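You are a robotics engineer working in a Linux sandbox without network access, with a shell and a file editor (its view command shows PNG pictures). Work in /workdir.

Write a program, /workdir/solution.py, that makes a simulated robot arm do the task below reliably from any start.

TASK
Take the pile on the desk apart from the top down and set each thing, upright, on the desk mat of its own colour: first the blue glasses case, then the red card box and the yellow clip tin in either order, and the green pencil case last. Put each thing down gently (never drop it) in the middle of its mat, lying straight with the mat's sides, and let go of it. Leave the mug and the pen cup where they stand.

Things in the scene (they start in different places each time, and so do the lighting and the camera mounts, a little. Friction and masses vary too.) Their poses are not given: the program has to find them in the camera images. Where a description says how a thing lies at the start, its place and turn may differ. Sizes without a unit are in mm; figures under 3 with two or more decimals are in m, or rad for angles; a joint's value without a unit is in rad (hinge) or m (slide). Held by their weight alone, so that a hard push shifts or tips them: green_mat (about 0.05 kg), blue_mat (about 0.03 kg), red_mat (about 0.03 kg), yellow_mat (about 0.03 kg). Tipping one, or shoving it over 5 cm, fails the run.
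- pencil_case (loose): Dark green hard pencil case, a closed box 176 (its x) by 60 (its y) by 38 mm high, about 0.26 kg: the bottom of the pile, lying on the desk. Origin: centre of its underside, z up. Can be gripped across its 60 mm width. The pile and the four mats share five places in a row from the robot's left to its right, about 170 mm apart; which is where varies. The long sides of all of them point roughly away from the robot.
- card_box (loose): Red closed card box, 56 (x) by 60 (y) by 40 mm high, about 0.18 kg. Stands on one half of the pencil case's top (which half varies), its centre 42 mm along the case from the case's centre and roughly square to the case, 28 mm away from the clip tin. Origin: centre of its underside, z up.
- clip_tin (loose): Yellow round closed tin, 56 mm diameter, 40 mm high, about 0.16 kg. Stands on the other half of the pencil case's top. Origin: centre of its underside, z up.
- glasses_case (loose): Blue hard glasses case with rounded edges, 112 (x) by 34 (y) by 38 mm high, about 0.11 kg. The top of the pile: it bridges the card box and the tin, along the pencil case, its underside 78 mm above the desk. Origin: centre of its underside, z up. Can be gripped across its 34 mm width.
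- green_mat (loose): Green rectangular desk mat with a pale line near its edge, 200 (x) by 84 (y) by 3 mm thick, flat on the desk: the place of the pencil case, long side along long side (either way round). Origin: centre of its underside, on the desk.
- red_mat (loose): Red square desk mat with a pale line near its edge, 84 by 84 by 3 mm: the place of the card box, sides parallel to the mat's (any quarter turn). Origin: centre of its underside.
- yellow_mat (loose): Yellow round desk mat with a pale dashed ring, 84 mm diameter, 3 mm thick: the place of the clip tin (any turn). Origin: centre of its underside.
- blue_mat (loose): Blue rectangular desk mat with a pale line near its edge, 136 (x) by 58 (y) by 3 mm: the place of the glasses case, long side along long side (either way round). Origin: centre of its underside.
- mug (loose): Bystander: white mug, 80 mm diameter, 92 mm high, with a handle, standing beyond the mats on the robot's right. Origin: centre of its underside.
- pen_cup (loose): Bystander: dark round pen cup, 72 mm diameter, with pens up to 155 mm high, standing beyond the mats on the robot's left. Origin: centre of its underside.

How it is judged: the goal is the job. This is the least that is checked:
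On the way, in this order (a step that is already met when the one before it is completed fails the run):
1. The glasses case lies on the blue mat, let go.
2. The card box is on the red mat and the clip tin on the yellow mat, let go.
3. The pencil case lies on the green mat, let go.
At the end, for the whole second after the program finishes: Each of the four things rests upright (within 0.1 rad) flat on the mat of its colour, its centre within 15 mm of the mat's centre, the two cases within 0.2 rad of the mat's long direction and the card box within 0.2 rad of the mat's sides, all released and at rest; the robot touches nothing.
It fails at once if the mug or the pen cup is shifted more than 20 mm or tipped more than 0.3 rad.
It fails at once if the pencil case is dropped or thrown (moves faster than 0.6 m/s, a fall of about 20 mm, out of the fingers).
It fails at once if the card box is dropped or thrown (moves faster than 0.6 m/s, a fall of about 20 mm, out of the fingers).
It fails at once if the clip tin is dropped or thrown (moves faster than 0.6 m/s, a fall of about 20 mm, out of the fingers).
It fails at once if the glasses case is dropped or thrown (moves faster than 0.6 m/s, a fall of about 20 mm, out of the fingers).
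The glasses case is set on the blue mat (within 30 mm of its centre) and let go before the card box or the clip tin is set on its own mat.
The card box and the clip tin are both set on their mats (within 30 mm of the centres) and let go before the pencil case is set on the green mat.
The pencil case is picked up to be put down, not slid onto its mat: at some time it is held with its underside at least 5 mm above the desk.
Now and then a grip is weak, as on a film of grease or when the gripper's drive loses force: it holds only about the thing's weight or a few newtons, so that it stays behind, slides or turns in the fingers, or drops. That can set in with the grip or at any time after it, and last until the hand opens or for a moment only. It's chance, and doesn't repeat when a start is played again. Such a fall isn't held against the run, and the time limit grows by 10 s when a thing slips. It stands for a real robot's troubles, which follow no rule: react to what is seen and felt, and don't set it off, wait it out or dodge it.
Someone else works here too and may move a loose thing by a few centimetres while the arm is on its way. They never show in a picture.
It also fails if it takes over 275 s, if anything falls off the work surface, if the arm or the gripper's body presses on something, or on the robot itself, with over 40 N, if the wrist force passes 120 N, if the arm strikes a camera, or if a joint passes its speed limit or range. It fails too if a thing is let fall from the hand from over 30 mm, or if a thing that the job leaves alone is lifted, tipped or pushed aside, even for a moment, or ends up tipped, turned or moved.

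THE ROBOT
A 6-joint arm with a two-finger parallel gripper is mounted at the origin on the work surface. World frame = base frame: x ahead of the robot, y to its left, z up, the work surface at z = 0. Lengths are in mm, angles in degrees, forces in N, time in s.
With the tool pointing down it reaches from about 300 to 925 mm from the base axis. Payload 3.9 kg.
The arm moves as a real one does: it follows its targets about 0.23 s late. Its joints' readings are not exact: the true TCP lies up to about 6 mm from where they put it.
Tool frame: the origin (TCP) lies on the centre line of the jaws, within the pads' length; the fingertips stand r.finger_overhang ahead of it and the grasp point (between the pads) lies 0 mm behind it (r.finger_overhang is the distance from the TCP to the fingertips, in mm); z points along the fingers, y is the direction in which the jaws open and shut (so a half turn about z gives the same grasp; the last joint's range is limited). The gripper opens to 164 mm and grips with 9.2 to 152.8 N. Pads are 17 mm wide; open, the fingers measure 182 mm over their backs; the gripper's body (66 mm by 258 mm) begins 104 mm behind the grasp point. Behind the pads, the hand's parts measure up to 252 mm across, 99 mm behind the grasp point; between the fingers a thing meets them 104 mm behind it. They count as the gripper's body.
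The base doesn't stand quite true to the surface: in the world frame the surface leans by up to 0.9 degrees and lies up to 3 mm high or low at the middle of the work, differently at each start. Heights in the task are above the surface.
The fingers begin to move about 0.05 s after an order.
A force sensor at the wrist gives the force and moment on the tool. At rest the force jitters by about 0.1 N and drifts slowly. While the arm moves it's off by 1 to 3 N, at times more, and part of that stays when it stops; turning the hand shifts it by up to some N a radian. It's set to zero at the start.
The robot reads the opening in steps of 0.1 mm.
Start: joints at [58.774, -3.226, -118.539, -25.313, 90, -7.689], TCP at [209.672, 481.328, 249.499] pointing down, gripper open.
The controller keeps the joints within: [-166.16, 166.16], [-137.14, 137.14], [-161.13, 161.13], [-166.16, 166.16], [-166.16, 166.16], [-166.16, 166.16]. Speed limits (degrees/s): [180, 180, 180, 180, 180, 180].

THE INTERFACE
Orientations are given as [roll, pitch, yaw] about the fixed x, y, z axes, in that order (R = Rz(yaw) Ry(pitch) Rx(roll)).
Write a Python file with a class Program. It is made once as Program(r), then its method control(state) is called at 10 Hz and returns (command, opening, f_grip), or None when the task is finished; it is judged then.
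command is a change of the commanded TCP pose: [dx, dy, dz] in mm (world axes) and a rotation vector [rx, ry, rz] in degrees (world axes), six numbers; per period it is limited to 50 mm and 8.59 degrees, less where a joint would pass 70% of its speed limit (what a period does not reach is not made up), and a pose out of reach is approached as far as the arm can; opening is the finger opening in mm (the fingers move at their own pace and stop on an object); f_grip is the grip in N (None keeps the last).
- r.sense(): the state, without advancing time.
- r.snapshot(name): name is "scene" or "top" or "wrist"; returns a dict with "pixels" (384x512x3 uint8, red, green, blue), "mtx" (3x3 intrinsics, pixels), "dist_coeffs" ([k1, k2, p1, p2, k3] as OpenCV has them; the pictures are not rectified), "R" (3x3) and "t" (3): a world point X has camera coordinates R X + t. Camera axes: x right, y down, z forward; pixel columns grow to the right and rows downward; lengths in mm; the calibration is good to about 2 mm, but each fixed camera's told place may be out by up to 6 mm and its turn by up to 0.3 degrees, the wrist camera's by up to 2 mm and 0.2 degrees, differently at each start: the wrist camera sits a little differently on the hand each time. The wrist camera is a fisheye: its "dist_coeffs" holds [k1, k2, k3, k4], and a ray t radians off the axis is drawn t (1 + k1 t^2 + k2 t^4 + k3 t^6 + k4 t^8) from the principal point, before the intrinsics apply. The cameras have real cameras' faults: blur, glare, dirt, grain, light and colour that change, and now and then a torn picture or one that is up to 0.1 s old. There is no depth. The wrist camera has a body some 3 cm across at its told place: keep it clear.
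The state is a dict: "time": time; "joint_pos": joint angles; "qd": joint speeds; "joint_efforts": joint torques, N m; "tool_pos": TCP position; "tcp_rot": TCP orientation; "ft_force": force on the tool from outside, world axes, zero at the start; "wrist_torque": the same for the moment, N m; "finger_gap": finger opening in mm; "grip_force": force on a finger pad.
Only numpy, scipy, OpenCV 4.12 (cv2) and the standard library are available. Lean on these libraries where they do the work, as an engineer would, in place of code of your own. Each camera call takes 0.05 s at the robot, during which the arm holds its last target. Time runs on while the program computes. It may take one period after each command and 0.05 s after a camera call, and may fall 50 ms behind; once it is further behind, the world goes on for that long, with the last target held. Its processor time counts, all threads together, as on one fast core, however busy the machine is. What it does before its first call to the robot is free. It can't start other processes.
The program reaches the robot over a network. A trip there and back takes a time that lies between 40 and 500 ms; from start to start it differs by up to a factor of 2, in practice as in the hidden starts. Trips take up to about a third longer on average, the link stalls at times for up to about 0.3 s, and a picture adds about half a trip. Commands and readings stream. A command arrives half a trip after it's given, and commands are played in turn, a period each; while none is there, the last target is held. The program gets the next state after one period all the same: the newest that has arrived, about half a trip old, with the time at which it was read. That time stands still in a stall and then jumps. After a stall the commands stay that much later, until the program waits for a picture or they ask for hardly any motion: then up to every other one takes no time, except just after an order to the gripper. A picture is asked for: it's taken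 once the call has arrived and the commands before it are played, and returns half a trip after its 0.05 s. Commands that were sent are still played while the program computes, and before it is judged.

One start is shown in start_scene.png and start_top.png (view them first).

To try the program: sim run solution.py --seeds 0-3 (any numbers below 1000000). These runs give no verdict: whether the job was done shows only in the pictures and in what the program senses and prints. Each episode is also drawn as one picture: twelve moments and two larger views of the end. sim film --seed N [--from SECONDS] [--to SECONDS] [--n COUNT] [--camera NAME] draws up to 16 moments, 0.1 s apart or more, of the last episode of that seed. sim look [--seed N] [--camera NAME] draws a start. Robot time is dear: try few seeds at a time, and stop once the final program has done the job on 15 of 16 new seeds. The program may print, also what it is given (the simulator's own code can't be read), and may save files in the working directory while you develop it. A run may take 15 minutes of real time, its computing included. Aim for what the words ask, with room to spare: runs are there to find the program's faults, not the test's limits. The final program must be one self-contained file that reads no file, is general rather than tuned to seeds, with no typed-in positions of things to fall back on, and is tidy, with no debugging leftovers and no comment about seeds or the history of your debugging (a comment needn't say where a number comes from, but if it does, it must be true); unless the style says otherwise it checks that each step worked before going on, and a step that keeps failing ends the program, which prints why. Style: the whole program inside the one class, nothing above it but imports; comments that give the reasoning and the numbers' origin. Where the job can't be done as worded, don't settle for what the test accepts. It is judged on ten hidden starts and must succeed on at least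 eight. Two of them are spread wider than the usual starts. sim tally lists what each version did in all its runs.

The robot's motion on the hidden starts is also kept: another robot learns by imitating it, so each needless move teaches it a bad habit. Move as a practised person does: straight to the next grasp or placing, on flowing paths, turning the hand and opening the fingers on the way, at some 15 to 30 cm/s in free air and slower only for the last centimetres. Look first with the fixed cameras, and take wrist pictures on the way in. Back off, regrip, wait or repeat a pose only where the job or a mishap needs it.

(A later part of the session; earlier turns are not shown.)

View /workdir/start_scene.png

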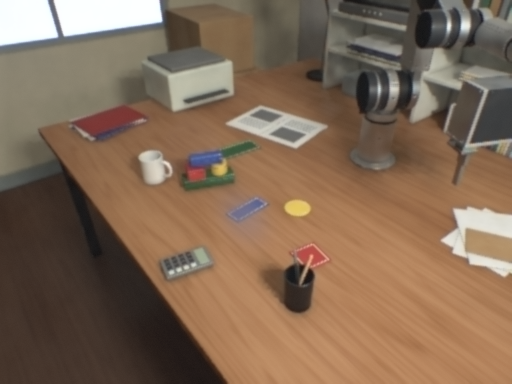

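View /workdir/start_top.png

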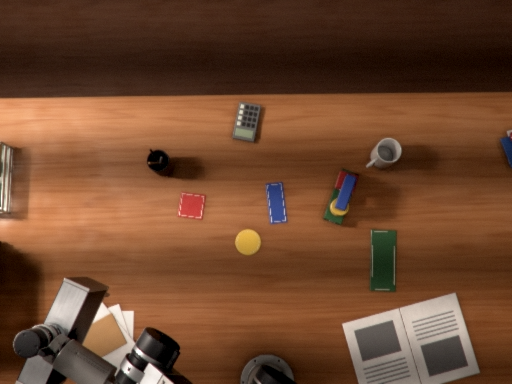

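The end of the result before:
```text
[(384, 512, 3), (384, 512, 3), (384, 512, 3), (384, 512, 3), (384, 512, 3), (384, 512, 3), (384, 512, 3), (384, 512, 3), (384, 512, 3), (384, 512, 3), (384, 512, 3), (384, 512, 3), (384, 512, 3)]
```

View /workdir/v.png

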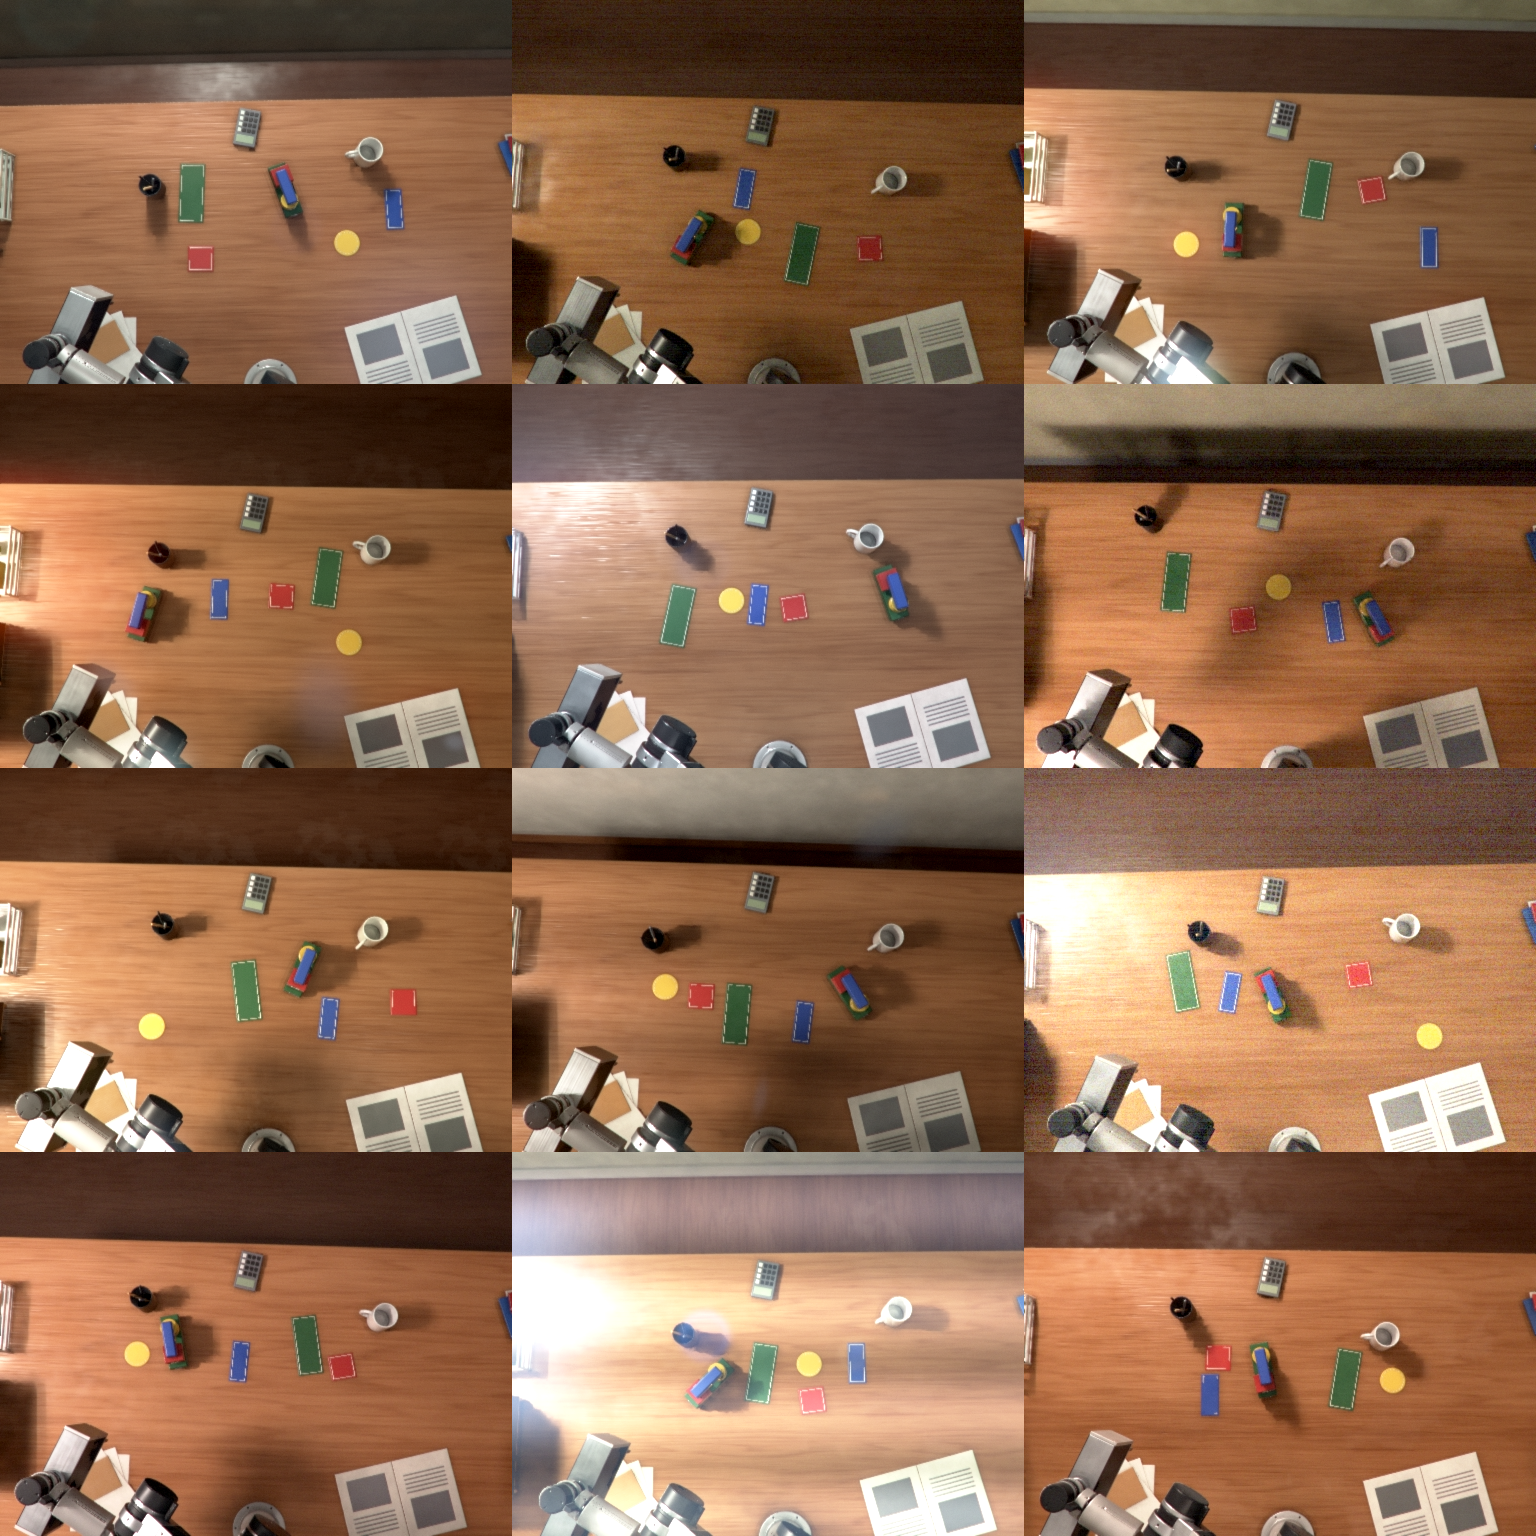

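```bash
cd /workdir; for s in $(seq 13 40); do sim look --seed $s --camera top >/dev/null; done; for s in 1 2 5 9 11 12; do sim look --seed $s --camera scene; done; for s in 2 3 4 5 6 7 8 9 10 11 12 13; do sim look --seed $s --camera wrist; done; python3 -c "
import cv2,numpy as np
ims=[cv2.imread(f'pics/look_{i}.png')[90:300,90:450] for i in range(14,42)]
cv2.imwrite('v.png',np.vstack([np.hstack(ims[i:i+4]) for i in range(0,28,4)]))
ims=[cv2.imread(f'pics/look_{i}.png') for i in range(42,60)]
cv2.imwrite('v2.png',cv2.resize(np.vstack([np.hstack(ims[i:i+3]) for i in range(0,18,3)]),None,fx=.8,fy=.8))
"
```

View /workdir/v.png

View /workdir/v2.png

```text
picture: /workdir/pics/look_42.png
picture: /workdir/pics/look_43.png
picture: /workdir/pics/look_44.png
picture: /workdir/pics/look_45.png
picture: /workdir/pics/look_46.png
picture: /workdir/pics/look_47.png
picture: /workdir/pics/look_48.png
picture: /workdir/pics/look_49.png
picture: /workdir/pics/look_50.png
picture: /workdir/pics/look_51.png
picture: /workdir/pics/look_52.png
picture: /workdir/pics/look_53.png
picture: /workdir/pics/look_54.png
picture: /workdir/pics/look_55.png
picture: /workdir/pics/look_56.png
picture: /workdir/pics/look_57.png
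picture: /workdir/pics/look_58.png
picture: /workdir/pics/look_59.png
```

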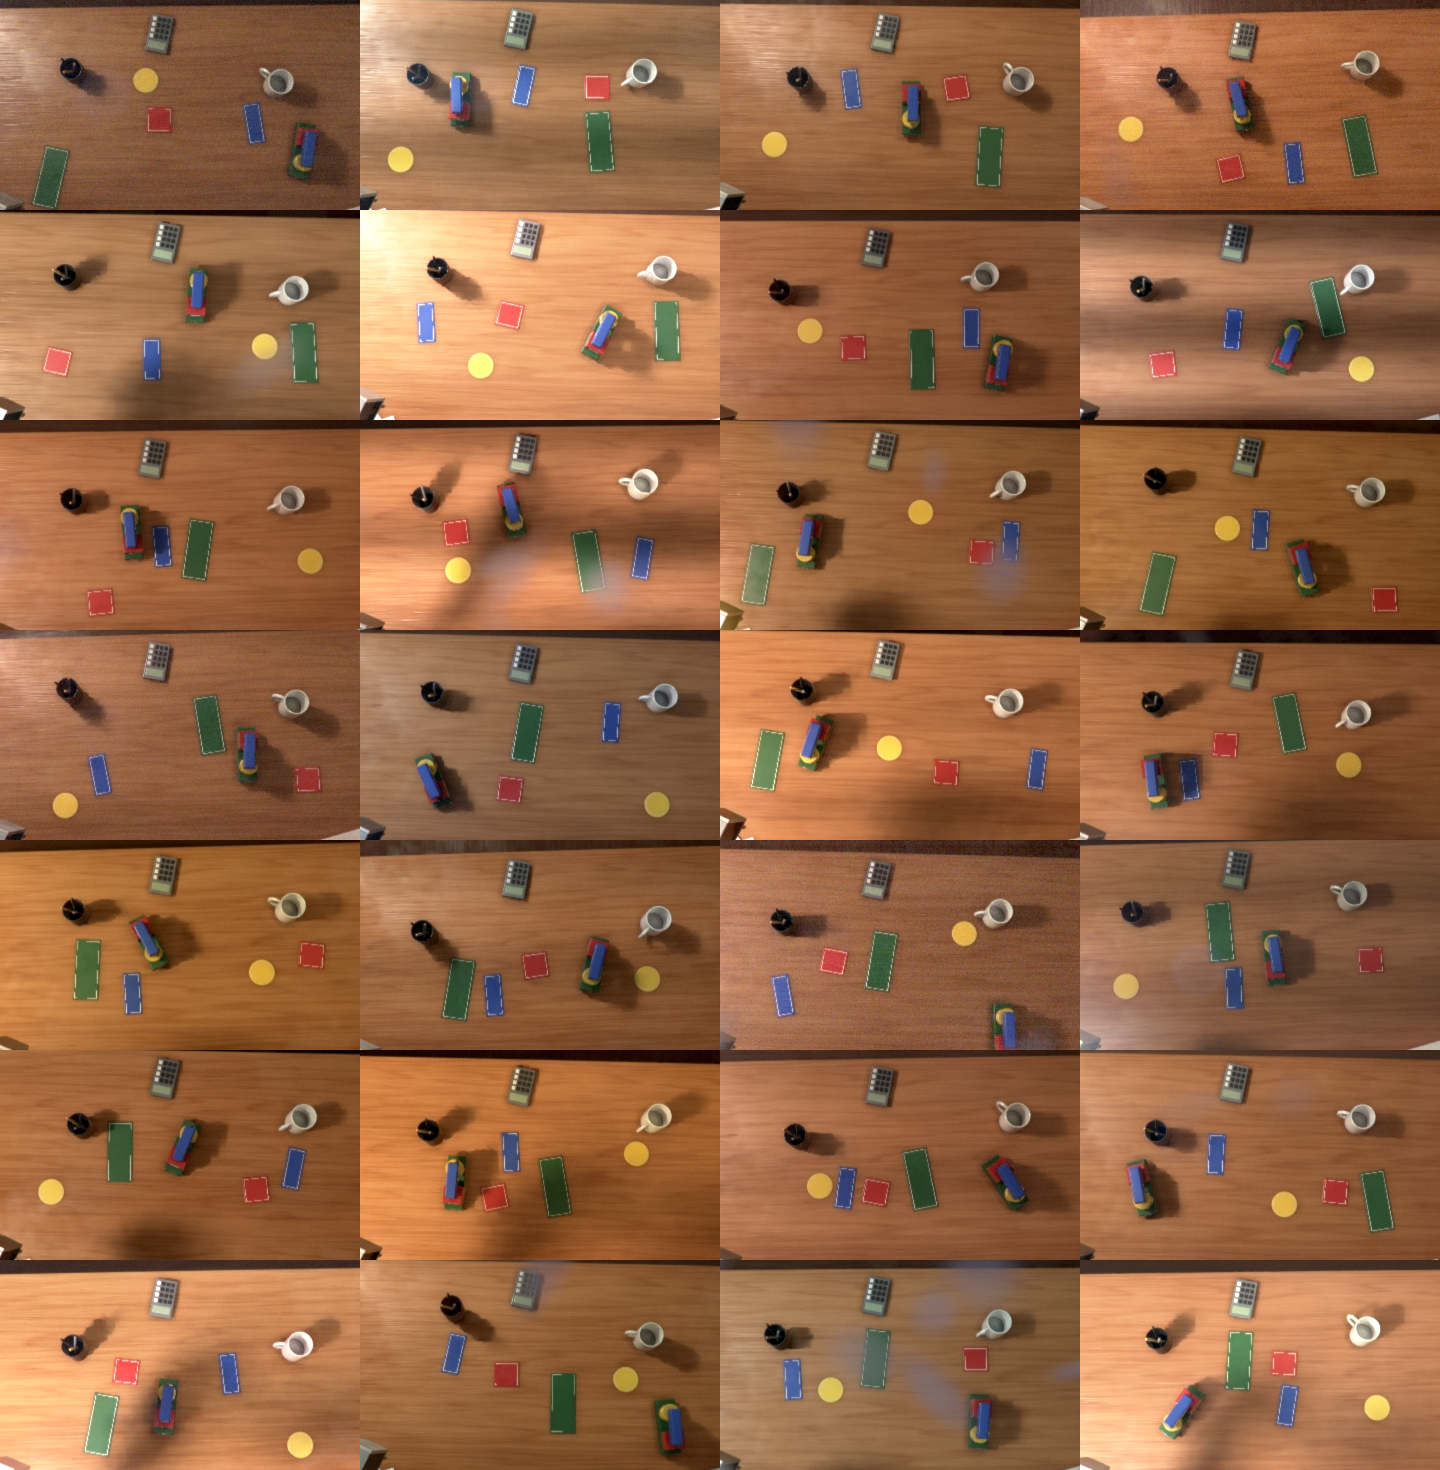

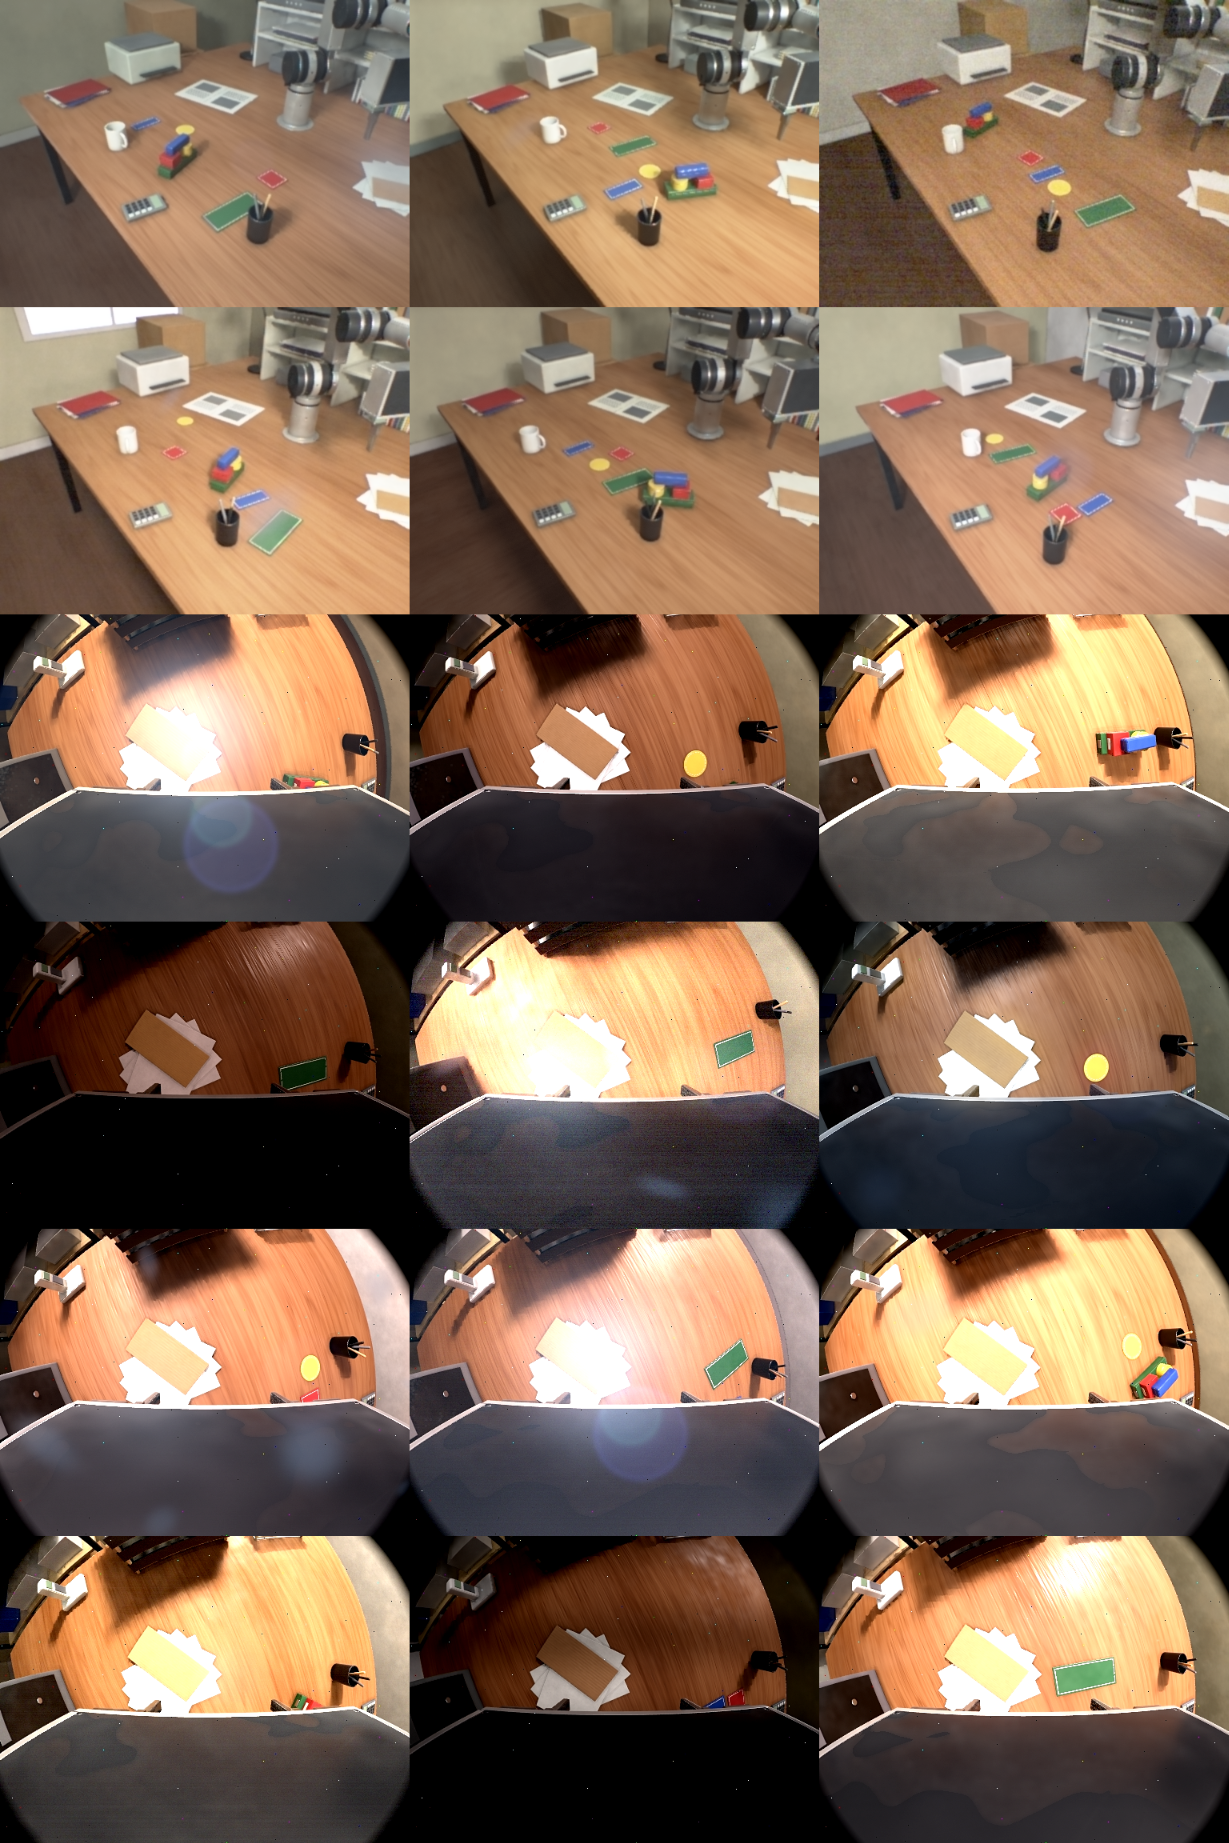

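```bash
cd /workdir; python3 -c "
import cv2,numpy as np
def c(i,x,y,w=64): return cv2.resize(cv2.imread(f'pics/look_{i}.png')[y-w//2:y+w//2,x-w//2:x+w//2],(384,384),interpolation=cv2.INTER_CUBIC)
a=[c(1,150,186),c(1,286,192),c(1,366,152),c(1,192,192)]
b=[c(42,324,275,96),c(42,222,195,96),c(43,298,275,96),c(44,286,280,96)]
d=[c(50,384,160,96),c(50,440,156,96),c(59,332,175,96),c(52,385,158,96)]
cv2.imwrite('v.png',np.vstack([np.hstack(a),np.hstack(b),np.hstack(d)]))
"
```

View /workdir/v.png

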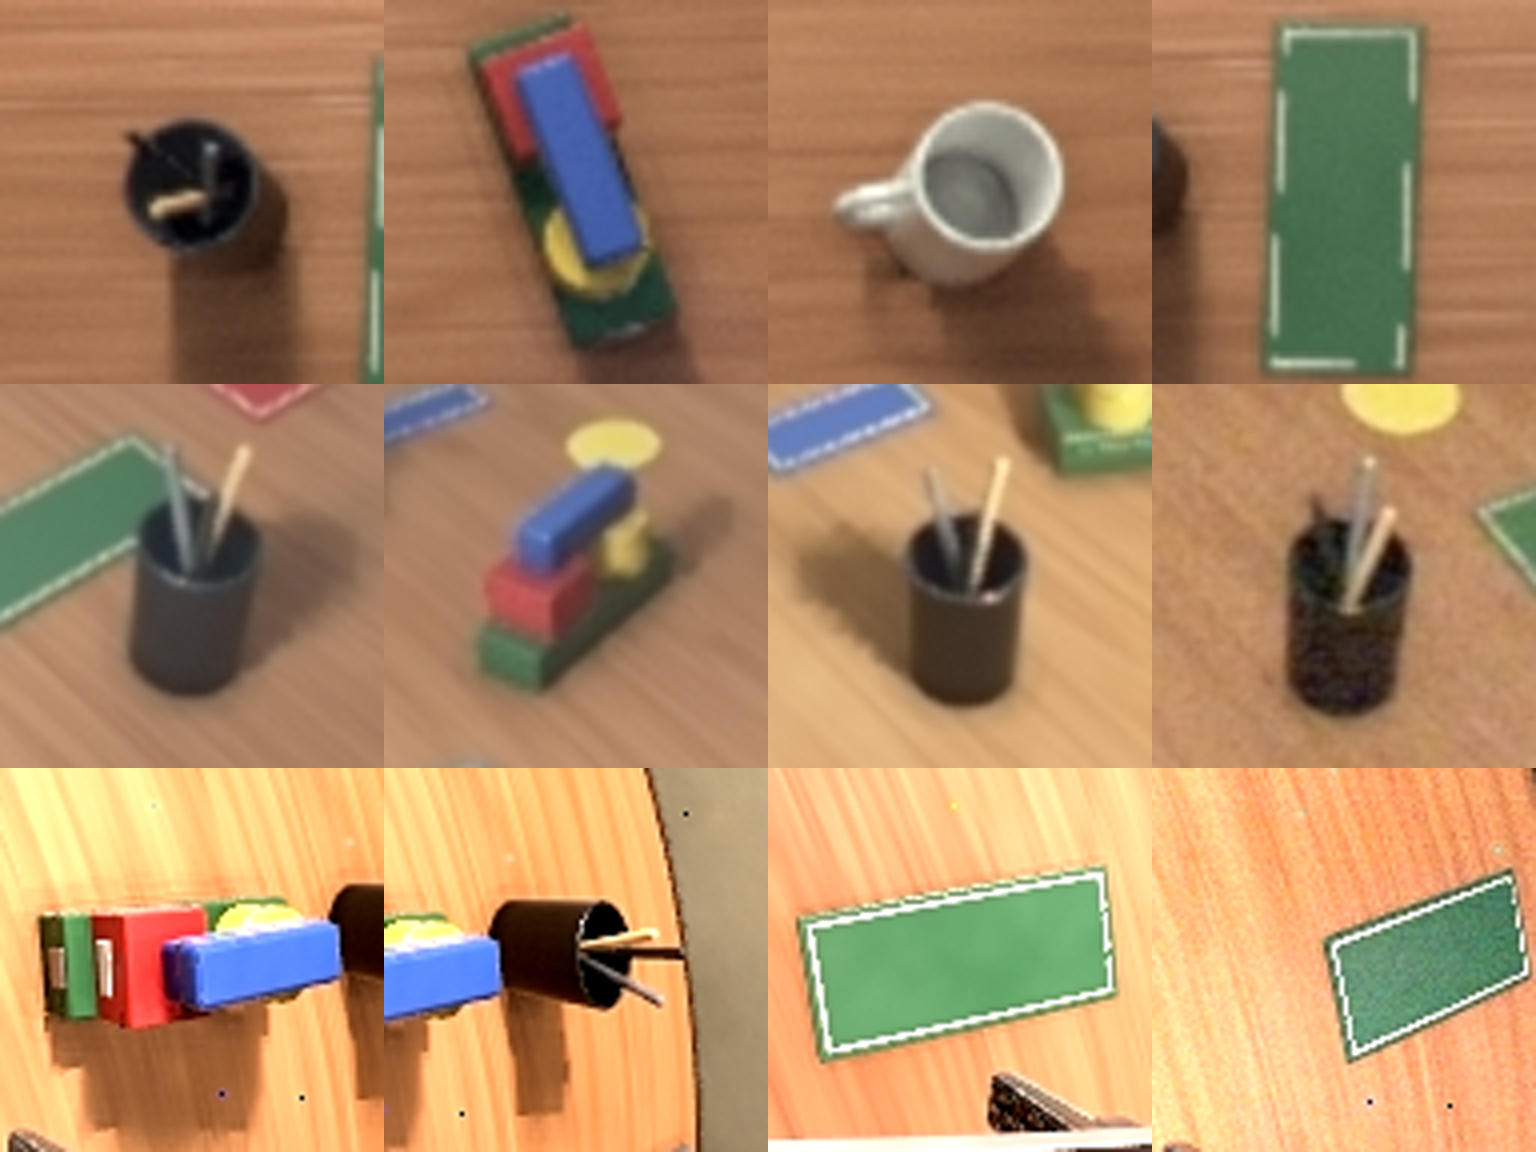

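```bash
cd /workdir; cat > core.py <<'E'
from types import SimpleNamespace
import cv2
import numpy as np
from scipy.ndimage import map_coordinates
from scipy.optimize import least_squares
from scipy.spatial.transform import Rotation

class Core:
    SHAPES = {"glasses case": ("blue", (112, 34, 38), False), "card box": ("red", (56, 60, 40), False),
              "clip tin": ("yellow", (56, 56, 40), True), "pencil case": ("green", (176, 60, 38), False),
              "blue mat": ("blue", (136, 58, 3), False), "red mat": ("red", (84, 84, 3), False),
              "yellow mat": ("yellow", (84, 84, 3), True), "green mat": ("green", (200, 84, 3), False),
              "mug": ("white", (80, 80, 92), True), "pen cup": ("dark", (72, 72, 95), True)}
    def mk(self):
        self.items = {n: SimpleNamespace(name=n, colour=c, size=np.array(s, float), round=o, pose=None) for n,(c,s,o) in self.SHAPES.items()}
    @staticmethod
    def rot(pose):
        return Rotation.from_euler("ZY", pose[3:5], degrees=True).as_matrix()
    def solid(self, it, pose):
        if it.round:
            a = np.arange(24)*np.pi/12
            ring = np.c_[np.cos(a), np.sin(a)]
        else:
            ring = np.array([[1,1],[-1,1],[-1,-1],[1,-1]])
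        pts = np.vstack([np.c_[ring, np.full(len(ring), s)] for s in (-1,1)])*it.size/2
        return pts @ self.rot(pose).T + pose[:3]
    def plan(self, shot, centre, half, z, res):
        origin = np.asarray(centre[:2], float) - half
        n = tuple((2*np.asarray(half, float)*np.ones(2)/res).astype(int)+1)
        R, t = shot["R"], shot["t"]
        H = np.c_[R[:,0]*res, R[:,1]*res, R @ np.r_[origin, z] + t]
        d = np.asarray(shot["dist_coeffs"], float)
        f = cv2.fisheye.initUndistortRectifyMap if len(d)==4 else cv2.initUndistortRectifyMap
        P = np.linalg.inv(H)
        u, v = f(shot["mtx"], d, np.eye(3), P, n, cv2.CV_32FC1)
        rgb = cv2.remap(shot["pixels"], u, v, cv2.INTER_LINEAR).astype(np.float32)
        valid = (u>1)&(u<510)&(v>1)&(v<(214 if len(d)==4 else 382))
        return SimpleNamespace(rgb=rgb, valid=valid, origin=origin, z=z, res=res, eye=-R.T@t)
    def outline(self, view, pts):
        e = view.eye
        p = e[:2] + (pts[:,:2]-e[:2])*((e[2]-view.z)/(e[2]-pts[:,2:]))
        p = (p-view.origin)/view.res
        return p[cv2.convexHull(p.astype(np.float32), returnPoints=False)[:,0]]
    def paint(self, shape, poly):
        m = np.zeros(shape, np.uint8)
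        cv2.fillConvexPoly(m, np.round(poly*16).astype(np.int32), 1, shift=4)
        return m
    def colour(self, view, colour):
        rgb = cv2.GaussianBlur(view.rgb, (0,0), 1.0)
        top = rgb.max(2)
        r, g, b = np.moveaxis(rgb/(top[...,None]+20), 2, 0)
        ramp = lambda v, lo, hi: np.clip((v-lo)/(hi-lo), 0, 1)
        desk = view.valid & (r>g) & (g>b)
        rel = lambda v: v-np.median(v[desk][::7])
        if colour=="blue": return ramp(np.minimum(b-r, 2*(b-g)), 0.02, 0.3)
        if colour=="green": return ramp(np.minimum(g-r, g-b+0.12), -0.03, 0.12)
        if colour=="red": return ramp(np.minimum(rel(r-2*g+b), r-np.maximum(g,b)), 0.08, 0.3)
        if colour=="yellow": return ramp(np.minimum(rel(np.minimum(r,g)-b), 0.25+2*(r-g)), 0.03, 0.2)
        level = top/np.median(top[desk][::7])
        if colour=="dark": return ramp(-level, -0.6, -0.25)
        if colour=="white": return ramp(-(1-rgb.min(2)/(top+1))/np.median((1-rgb.min(2)/(top+1))[desk][::7]), -0.8, -0.4)*ramp(level,0.4,0.7)
    def search(self, view, fmap, it, prior, yaws, radius, valid=None):
        valid = (view.valid if valid is None else valid).astype(np.float32)
        band = max(2, int(round(9/view.res)))
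        k = cv2.getStructuringElement(cv2.MORPH_ELLIPSE, (2*band+1,)*2)
        best = (-9, prior)
        fv = fmap*valid
        for yaw in yaws:
            pose = np.r_[prior[:3], yaw, prior[4]]
            poly = self.outline(view, self.solid(it, pose))
            lo = np.floor(poly.min(0))-band-1
            w, h = (np.ceil(poly.max(0))+band+2-lo).astype(int)
            inner = self.paint((h,w), poly-lo)
            ring = (cv2.dilate(inner,k)-inner).astype(np.float32); inner = inner.astype(np.float32)
            cor = lambda im, ker: cv2.filter2D(im, -1, ker/ker.sum(), anchor=(int(w//2),int(h//2)), borderType=cv2.BORDER_CONSTANT)
            s = cor(fv, inner)/np.maximum(cor(valid, inner), 0.3) - cor(fv, ring)/np.maximum(cor(valid, ring), 0.3)
            scale = view.res*(view.eye[2]-prior[2])/(view.eye[2]-view.z)
            dx = (np.arange(s.shape[1])-lo[0]-w//2)*scale; dy = (np.arange(s.shape[0])-lo[1]-h//2)*scale
            s[dx[None]**2+dy[:,None]**2 > radius**2] = -9
            i, j = np.unravel_index(s.argmax(), s.shape)
            if s[i,j] > best[0]: best = (s[i,j], pose+[dx[j],dy[i],0,0,0])
        return best
    def survey(self, shot):
        I = self.items
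        view = self.plan(shot, (540,0), np.array([330,620]), 3, 4.0)
        maps = {c: self.colour(view, c) for c in ("red","yellow","green","blue","dark","white")}
        free = view.valid.copy(); sc={}
        def find(n, prior, yaws, radius, valid=None, mask=1):
            it = I[n]
            sc[n], it.pose = self.search(view, maps[it.colour]*mask, it, np.array(prior,float), yaws, radius, valid)
            return self.paint(free.shape, self.outline(view, self.solid(it, it.pose)))
        taken = np.zeros(free.shape, np.uint8)
        for n, yaws in (("green mat", range(-42,43,6)), ("red mat", range(-40,46,10)), ("yellow mat", [0])):
            taken |= find(n, [540,0,1.5,0,0], yaws, 700)
        rest = 1-cv2.dilate(taken, np.ones((5,5),np.uint8))
        heap = np.prod([cv2.GaussianBlur(maps[c]*rest,(0,0),40/view.res) for c in ("red","yellow","green","blue")],0)
        i,j = np.unravel_index(heap.argmax(), heap.shape)
        xy = view.eye[:2]+(view.origin+np.array([j,i])*view.res-view.eye[:2])*(view.eye[2]-80)/(view.eye[2]-view.z)
        cover = find("glasses case", [*xy,97,0,0], range(-90,90,6), 45)
        g = I["glasses case"].pose
        find("blue mat", [540,0,1.5,0,0], range(-42,43,6), 700, mask=1-cv2.dilate(cover,np.ones((5,5),np.uint8)))
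        c2 = find("card box", [*g[:2],58,0,0], g[3]+np.arange(-18,19,6), 70, free&(cover==0), rest)
        c3 = find("clip tin", [*g[:2],58,0,0], [0], 70, free&(cover==0), rest)
        find("pencil case", [*g[:2],19,0,0], g[3]+np.arange(-18,19,3), 30, free&((cover|c2|c3)==0), rest)
        ys = view.origin[1]+np.arange(free.shape[0])[:,None]*view.res
        xs = view.origin[0]+np.arange(free.shape[1])[None]*view.res
        find("pen cup", [700,330,47,0,0],[0],260)
        find("mug", [700,-330,46,0,0],[0],260)
        return view, maps, sc
E
cat > t1.py <<'E'
from core import *
import pickle,glob,time
o=pickle.load(open(sorted(glob.glob('d/p_*'))[0],'rb'))
c=Core(); out=[]
for i in list(range(1,13))+list(range(14,42)):
    c.mk(); s=dict(o['top']); s['pixels']=cv2.imread(f'pics/look_{i}.png')[...,::-1].copy()
    t=time.time(); v,m,sc=c.survey(s); t=time.time()-t
    im=v.rgb.astype(np.uint8).copy()
    for it in c.items.values(): cv2.polylines(im,[np.round(c.outline(v,c.solid(it,it.pose))*16).astype(np.int32)],True,(0,255,255),1,cv2.LINE_AA,4)
    print(i,'%.2f'%t,' '.join('%s %.2f'%(k[:7],x) for k,x in sc.items()))
    out.append(np.ascontiguousarray(im.transpose(1,0,2)[::-1,::-1]))
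cv2.imwrite('v.png',np.vstack([np.hstack(out[i:i+5]) for i in range(0,40,5)])[...,::-1])
E
python3 t1.py
```

View /workdir/v.png

```text
1 6.59 green m 0.80 red mat 0.73 yellow  0.76 glasses 0.71 blue ma 0.76 card bo 0.71 clip ti 0.50 pencil  0.39 pen cup 0.58 mug 0.72
2 5.81 green m 0.76 red mat 0.83 yellow  0.66 glasses 0.61 blue ma 0.66 card bo 0.72 clip ti 0.40 pencil  0.39 pen cup 0.62 mug 0.69
3 6.63 green m 0.81 red mat 0.79 yellow  0.75 glasses 0.63 blue ma 0.69 card bo 0.65 clip ti 0.47 pencil  0.36 pen cup 0.56 mug 0.74
4 6.85 green m 0.75 red mat 0.78 yellow  0.71 glasses 0.42 blue ma 0.66 card bo 0.79 clip ti 0.37 pencil  0.14 pen cup 0.48 mug 0.69
5 6.59 green m 0.86 red mat 0.81 yellow  0.74 glasses 0.80 blue ma 0.82 card bo 0.76 clip ti 0.58 pencil  0.69 pen cup 0.48 mug 0.71
6 6.99 green m 0.73 red mat 0.78 yellow  0.57 glasses 0.62 blue ma 0.65 card bo 0.72 clip ti 0.32 pencil  0.26 pen cup 0.66 mug 0.79
7 8.15 green m 0.78 red mat 0.80 yellow  0.77 glasses 0.74 blue ma 0.67 card bo 0.76 clip ti 0.42 pencil  0.34 pen cup 0.61 mug 0.76
8 8.10 green m 0.78 red mat 0.78 yellow  0.73 glasses 0.71 blue ma 0.67 card bo 0.78 clip ti 0.43 pencil  0.43 pen cup 0.59 mug 0.74
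9 7.57 green m 0.75 red mat 0.74 yellow  0.73 glasses 0.73 blue ma 0.63 card bo 0.71 clip ti 0.42 pencil  0.40 pen cup 0.53 mug 0.71
10 6.39 green m 0.71 red mat 0.75 yellow  0.76 glasses 0.59 blue ma 0.67 card bo 0.61 clip ti 0.35 pencil  0.24 pen cup 0.61 mug 0.72
11 6.79 green m 0.82 red mat 0.65 yellow  0.74 glasses 0.64 blue ma 0.64 card bo 0.43 clip ti 0.32 pencil  0.48 pen cup 0.17 mug 0.66
12 6.78 green m 0.72 red mat 0.76 yellow  0.65 glasses 0.70 blue ma 0.78 card bo 0.77 clip ti 0.20 pencil  0.12 pen cup 0.57 mug 0.70
14 6.44 green m 0.75 red mat 0.77 yellow  0.69 glasses 0.69 blue ma 0.67 card bo 0.66 clip ti 0.47 pencil  0.46 pen cup 0.54 mug 0.66
15 6.54 green m 0.83 red mat 0.77 yellow  0.74 glasses 0.70 blue ma 0.71 card bo 0.70 clip ti 0.08 pencil  0.49 pen cup 0.32 mug 0.73
16 6.62 green m 0.76 red mat 0.78 yellow  0.71 glasses 0.69 blue ma 0.64 card bo 0.67 clip ti 0.52 pencil  0.32 pen cup 0.55 mug 0.61
17 6.99 green m 0.71 red mat 0.75 yellow  0.67 glasses 0.69 blue ma 0.63 card bo 0.65 clip ti 0.46 pencil  0.21 pen cup 0.48 mug 0.53
18 6.82 green m 0.81 red mat 0.75 yellow  0.64 glasses 0.76 blue ma 0.75 card bo 0.74 clip ti 0.16 pencil  0.43 pen cup 0.61 mug 0.75
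19 6.62 green m 0.77 red mat 0.70 yellow  0.72 glasses 0.69 blue ma 0.65 card bo 0.69 clip ti 0.19 pencil  0.30 pen cup 0.57 mug 0.71
20 7.46 green m 0.75 red mat 0.79 yellow  0.64 glasses 0.65 blue ma 0.62 card bo 0.69 clip ti 0.35 pencil  0.28 pen cup 0.58 mug 0.66
21 7.75 green m 0.81 red mat 0.76 yellow  0.73 glasses 0.78 blue ma 0.78 card bo 0.71 clip ti 0.35 pencil  0.48 pen cup 0.52 mug 0.75
22 7.59 green m 0.72 red mat 0.76 yellow  0.69 glasses 0.70 blue ma 0.63 card bo 0.66 clip ti 0.39 pencil  0.17 pen cup 0.62 mug 0.65
23 7.70 green m 0.57 red mat 0.78 yellow  0.74 glasses 0.72 blue ma 0.65 card bo 0.70 clip ti 0.50 pencil  0.24 pen cup 0.53 mug 0.78
24 7.84 green m 0.38 red mat 0.73 yellow  0.68 glasses 0.56 blue ma 0.52 card bo 0.60 clip ti 0.33 pencil  0.18 pen cup 0.59 mug 0.74
25 7.89 green m 0.72 red mat 0.80 yellow  0.62 glasses 0.63 blue ma 0.63 card bo 0.77 clip ti 0.26 pencil  0.33 pen cup 0.66 mug 0.67
26 7.34 green m 0.74 red mat 0.79 yellow  0.70 glasses 0.68 blue ma 0.65 card bo 0.64 clip ti 0.48 pencil  0.27 pen cup 0.51 mug 0.64
27 6.77 green m 0.83 red mat 0.81 yellow  0.70 glasses 0.71 blue ma 0.78 card bo 0.72 clip ti 0.53 pencil  0.41 pen cup 0.61 mug 0.63
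28 7.71 green m 0.67 red mat 0.77 yellow  0.75 glasses 0.56 blue ma 0.60 card bo 0.54 clip ti 0.44 pencil  0.22 pen cup 0.59 mug 0.72
29 8.96 green m 0.72 red mat 0.79 yellow  0.67 glasses 0.57 blue ma 0.63 card bo 0.54 clip ti 0.35 pencil  0.30 pen cup 0.58 mug 0.78
30 8.44 green m 0.72 red mat 0.78 yellow  0.58 glasses 0.62 blue ma 0.56 card bo 0.71 clip ti 0.42 pencil  0.31 pen cup 0.62 mug 0.50
31 8.06 green m 0.80 red mat 0.80 yellow  0.65 glasses 0.74 blue ma 0.73 card bo 0.72 clip ti 0.44 pencil  0.39 pen cup 0.63 mug 0.73
32 8.13 green m 0.75 red mat 0.76 yellow  0.68 glasses 0.68 blue ma 0.67 card bo 0.60 clip ti 0.39 pencil  0.35 pen cup 0.59 mug 0.73
33 8.03 green m 0.82 red mat 0.78 yellow  0.50 glasses 0.74 blue ma 0.72 card bo 0.73 clip ti 0.20 pencil  0.45 pen cup 0.50 mug 0.69
34 7.80 green m 0.78 red mat 0.78 yellow  0.66 glasses 0.74 blue ma 0.66 card bo 0.76 clip ti 0.18 pencil  0.36 pen cup 0.59 mug 0.71
35 7.47 green m 0.68 red mat 0.76 yellow  0.66 glasses 0.49 blue ma 0.56 card bo 0.72 clip ti 0.43 pencil  0.15 pen cup 0.57 mug 0.59
36 7.01 green m 0.75 red mat 0.79 yellow  0.70 glasses 0.72 blue ma 0.67 card bo 0.80 clip ti 0.47 pencil  0.34 pen cup 0.62 mug 0.57
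37 6.37 green m 0.75 red mat 0.79 yellow  0.65 glasses 0.60 blue ma 0.70 card bo 0.63 clip ti 0.41 pencil  0.32 pen cup 0.60 mug 0.71
38 6.58 green m 0.73 red mat 0.77 yellow  0.59 glasses 0.74 blue ma 0.70 card bo 0.69 clip ti 0.02 pencil  0.38 pen cup 0.49 mug 0.75
39 7.88 green m 0.82 red mat 0.83 yellow  0.67 glasses 0.71 blue ma 0.65 card bo 0.76 clip ti 0.54 pencil  0.48 pen cup 0.56 mug 0.58
40 7.34 green m 0.77 red mat 0.82 yellow  0.74 glasses 0.73 blue ma 0.75 card bo 0.71 clip ti 0.41 pencil  0.52 pen cup 0.63 mug 0.76
41 7.67 green m 0.79 red mat 0.75 yellow  0.72 glasses 0.66 blue ma 0.68 card bo 0.66 clip ti 0.33 pencil  0.35 pen cup 0.55 mug 0.77
```

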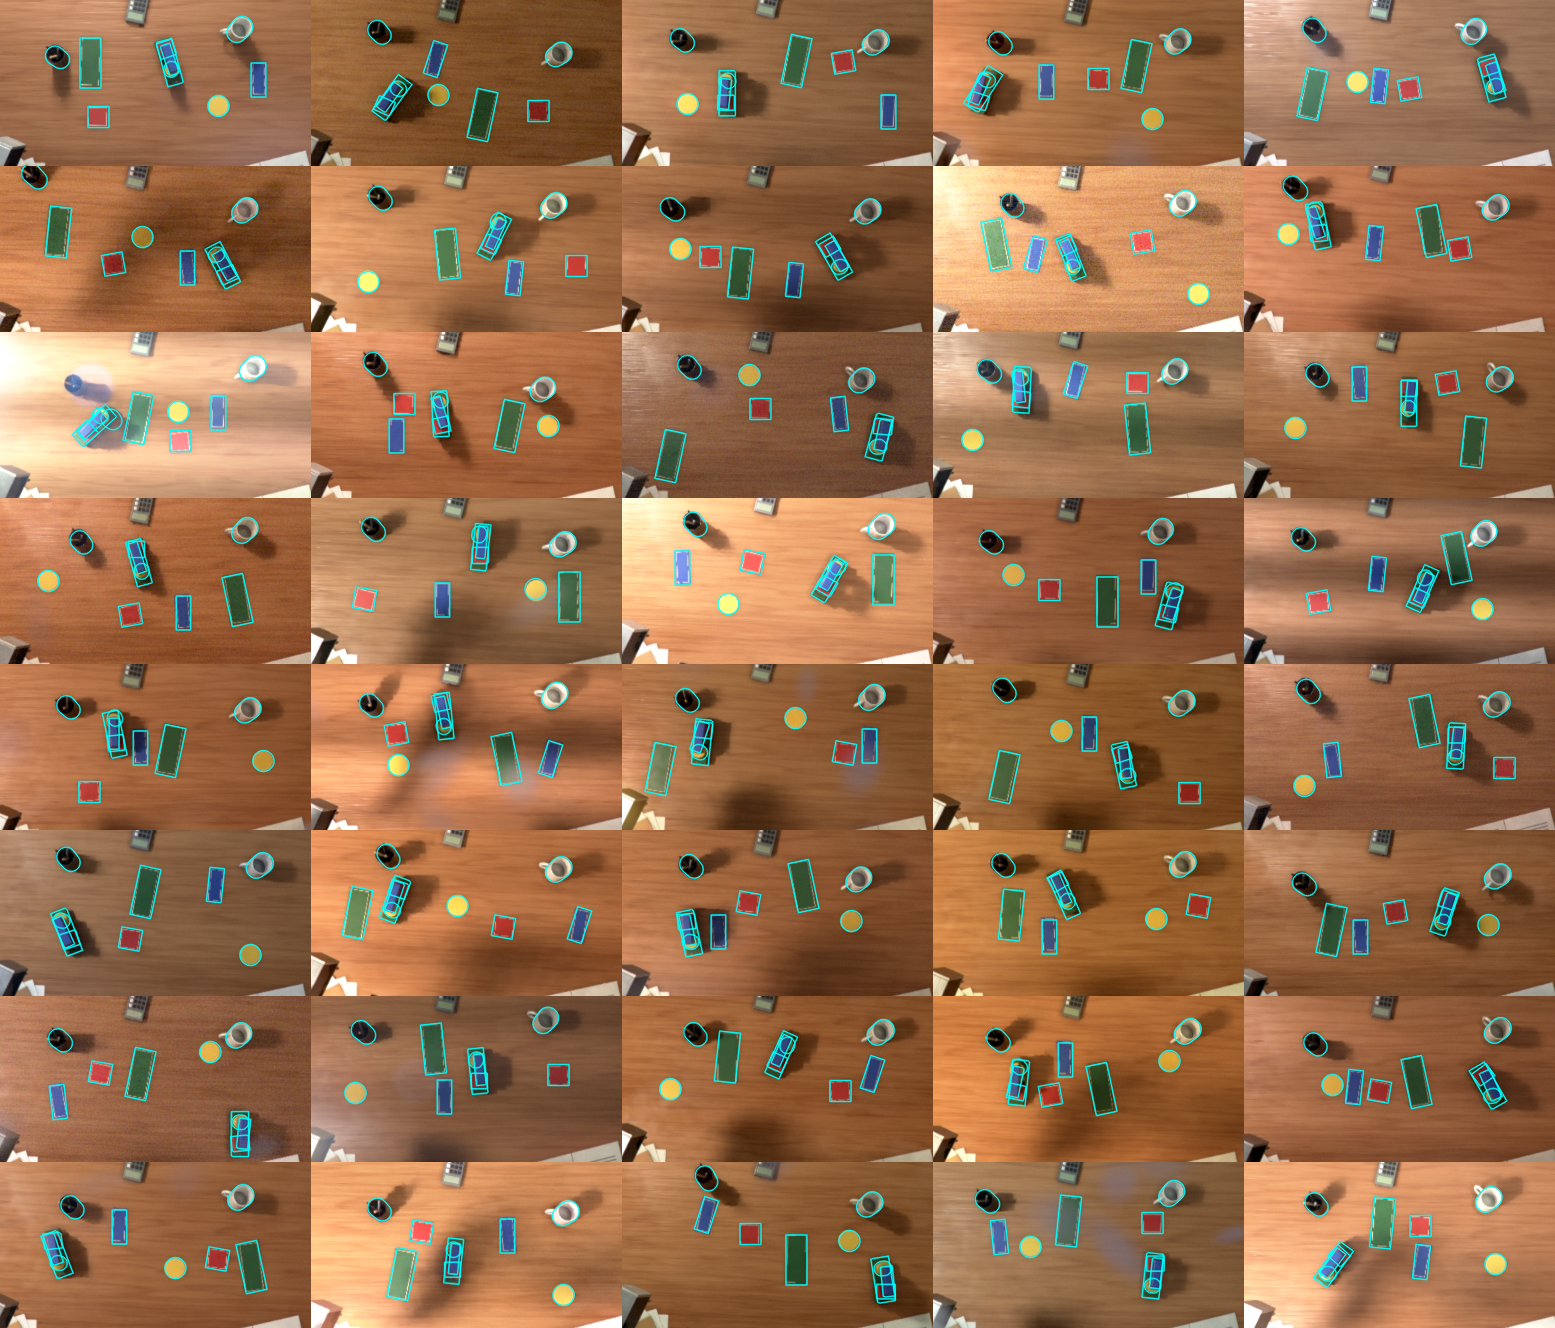

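```bash
cd /workdir; python3 - <<'E'
s=open('core.py').read()
s=s.replace("cor = lambda im, ker: cv2.filter2D(im, -1, ker/ker.sum(), anchor=(int(w//2),int(h//2)), borderType=cv2.BORDER_CONSTANT)",
"cor = lambda im, ker: cv2.matchTemplate(cv2.copyMakeBorder(im,h//2,h-1-h//2,w//2,w-1-w//2,cv2.BORDER_CONSTANT), ker/ker.sum(), cv2.TM_CCORR)")
s=s.replace("class Core:","cv2.setNumThreads(1)\nclass Core:")
open('core.py','w').write(s)
E
python3 t1.py | head -3; cat core.py > probe2.py; cat >> probe2.py <<'E'
import pickle,time
class Program(Core):
    def __init__(s,r):
        s.r=r; s.mk(); s.g=s.run(); s.log=[]; s.shots=[]; s.open=164; s.tag=''
    def control(s,st):
        s.st=st; s.log.append((s.tag,dict(st),getattr(s,'q',None)))
        try: return next(s.g)
        except StopIteration:
            pickle.dump(dict(log=s.log,shots=s.shots,items={k:v.pose for k,v in s.items.items()}),open('/workdir/d/q_%d.pkl'%(s.shots[0][2]['t'][0]*1000),'wb'))
    def snap(s,c):
        t0=s.r.sense()['time']; p=s.r.snapshot(c); s.shots.append((s.tag,c,p,s.r.sense(),s.q.copy())); return p
    def R(s,q): return Rotation.from_euler('ZYX',[q[3],q[4],180],degrees=True)
    def step(s,q):
        c=np.r_[q[:3]-s.q[:3],(s.R(q)*s.R(s.q).inv()).as_rotvec(degrees=True)]; s.q=np.array(q,float); return c,s.open,25
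    def go(s,*pts,v=250):
        P=np.array([s.q,*pts],float); d=np.diff(P,axis=0)
        T=np.r_[0,np.cumsum(np.maximum(np.linalg.norm(d[:,:3],axis=1)/v,np.abs(d[:,3])/60)+1e-6)]
        t=np.arange(-.6,T[-1]+.7,.1); k=np.hanning(8)[1:-1]; k/=k.sum()
        Q=np.array([np.convolve(np.interp(t,T,P[:,i]),k,'valid') for i in range(5)]).T
        for q in Q[2:]: yield s.step(q)
    def wait(s,n):
        for _ in range(n): yield s.step(s.q)
    def run(s):
        s.q=np.r_[s.st['tool_pos'],s.st['tcp_rot'][2],0]
        top=s.snap('top'); s.snap('scene'); s.survey(top); I=s.items
        yield from s.wait(1)
        for n in ("glasses case","card box","clip tin","pencil case"):
            it=I[n]; m=I[it.colour+' mat']; p=it.pose.copy()
            if it.round: p[3]=I['pencil case'].pose[3]
            ax=np.array([np.cos(np.radians(p[3])),np.sin(np.radians(p[3])),0,0,0]); up=np.array([0,0,1.,0,0])
            g=p+6*up; s.open=it.size[1]+50; s.tag='hover '+n
            h=g+100*up-45*ax
            yield from s.go(np.r_[s.q[:2],max(s.q[2],170),s.q[3:]],h)
            s.snap('wrist'); s.snap('top'); s.snap('scene'); s.snap('wrist')
            s.tag='down '+n
            yield from s.go(g+40*up,g,v=100)
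            s.open=0; s.tag='close '+n
            yield from s.wait(15); s.snap('wrist'); s.tag='lift '+n
            t=m.pose+up*(1.5+it.size[2]/2+6)
            d=t-g; d[2:]=0; d/=np.linalg.norm(d)
            hz=max(g[2]+30,140)
            yield from s.go(np.r_[g[:2],hz,g[3:]], np.r_[(t-90*d)[:2],hz,t[3:]]); s.tag='side '+n
            yield from s.wait(3); s.snap('wrist')
            ax=np.array([np.cos(np.radians(t[3])),np.sin(np.radians(t[3])),0,0,0]); s.tag='back '+n
            yield from s.go(t+80*up-45*ax); yield from s.wait(3); s.snap('wrist'); s.tag='lower '+n
            yield from s.go(t+50*up,t+12*up,v=120); yield from s.wait(4); f0=s.st['ft_force'][2]; s.tag='creep '+n
            while s.st['ft_force'][2]-f0<5 and s.q[2]>t[2]-14: yield s.step(s.q-0.8*up)
            yield from s.wait(6); print(n,s.q[2],s.st['tool_pos'][2],s.st['ft_force'],s.st['finger_gap'],s.st['grip_force'])
            s.open=it.size[1]+30; s.tag='open '+n
            yield from s.wait(8); s.snap('wrist'); s.tag='up '+n
            yield from s.go(s.q+90*up); yield from s.wait(2); s.snap('wrist')
        s.snap('top'); s.snap('scene')
E
sim run probe2.py --seeds 0,2,3 || sim run probe2.py --seeds 2-4
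```

```text
1 0.65 green m 0.80 red mat 0.73 yellow  0.76 glasses 0.71 blue ma 0.76 card bo 0.71 clip ti 0.50 pencil  0.39 pen cup 0.58 mug 0.72
2 0.61 green m 0.76 red mat 0.83 yellow  0.66 glasses 0.61 blue ma 0.66 card bo 0.72 clip ti 0.40 pencil  0.39 pen cup 0.62 mug 0.69
3 0.63 green m 0.81 red mat 0.79 yellow  0.75 glasses 0.63 blue ma 0.69 card bo 0.70 clip ti 0.54 pencil  0.41 pen cup 0.56 mug 0.74
seed 0: ran (94.29 s, 0.45 s of it while the program computed)
  peaks (forces smoothed over 0.04 s; joint_speed as a share of its limit): {'wrist_N': 52.93, 'joint_speed': 0.24}
  printed:
    glasses case 24.00000000000002 29.234657385587337 [-11.29755612  -0.71734535  48.57947157] 33.84 25.00252515077591
    card box 26.600000000000026 31.947349907228652 [-9.5878932  -5.55380512 50.02008494] 60.00000000000001 24.858527183532715
    clip tin 21.800000000000022 27.35498015550894 [-3.96795865  4.96939535 41.34013136] 55.559999999999995 25.14653658003226
    pencil case 25.600000000000023 31.33379108448344 [-7.44822708 -1.90336029 37.41794096] 60.00000000000001 24.98508721590042
seed 2: ran (90.43 s, 0.21 s of it while the program computed)
  peaks (forces smoothed over 0.04 s; joint_speed as a share of its limit): {'wrist_N': 51.48, 'joint_speed': 0.36}; upsets: ['blue_mat was moved 19 mm at 11.1 s']
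  printed:
    glasses case 21.60000000000002 27.310449386023738 [-9.44550645 -0.79385898 40.02394653] 33.96 24.95548903942108
    card box 17.80000000000002 23.075886432102216 [-7.36758596  5.35395339 44.89989009] 60.12 24.93057029088959
    clip tin 21.800000000000022 27.132361244783098 [-3.8458077  -0.70104028 40.02933072] 55.32 24.924924080260098
    pencil case 18.400000000000016 23.423895100122085 [-5.1811209   1.77652965 44.38117935] 60.24 24.993584841695338
seed 3: ran (90.63 s, 0.23 s of it while the program computed)
  peaks (forces smoothed over 0.04 s; joint_speed as a share of its limit): {'wrist_N': 45.62, 'joint_speed': 0.25}; upsets: ['blue_mat was moved 25 mm at 12.1 s']
  printed:
    glasses case 20.000000000000018 25.307676275487236 [-6.57262454  6.02291185 39.92437927] 34.08 24.877773821353912
    card box 25.000000000000025 30.73496314800169 [-7.88652744  3.88430302 38.75831694] 59.88 25.026568472385406
    clip tin 23.400000000000023 28.58741426427931 [-7.02019336 -5.01729483 42.80826063] 55.559999999999995 24.978789389133453
    pencil case 24.800000000000022 29.994374871224434 [-6.14361624  0.4779069  28.29477111] 59.88 25.03996431827545
seed 0 drawn, picture: /workdir/pics/film_5_0.png
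seed 2 drawn, picture: /workdir/pics/film_5_2.png
seed 3 drawn, picture: /workdir/pics/film_5_3.png
3 run
```

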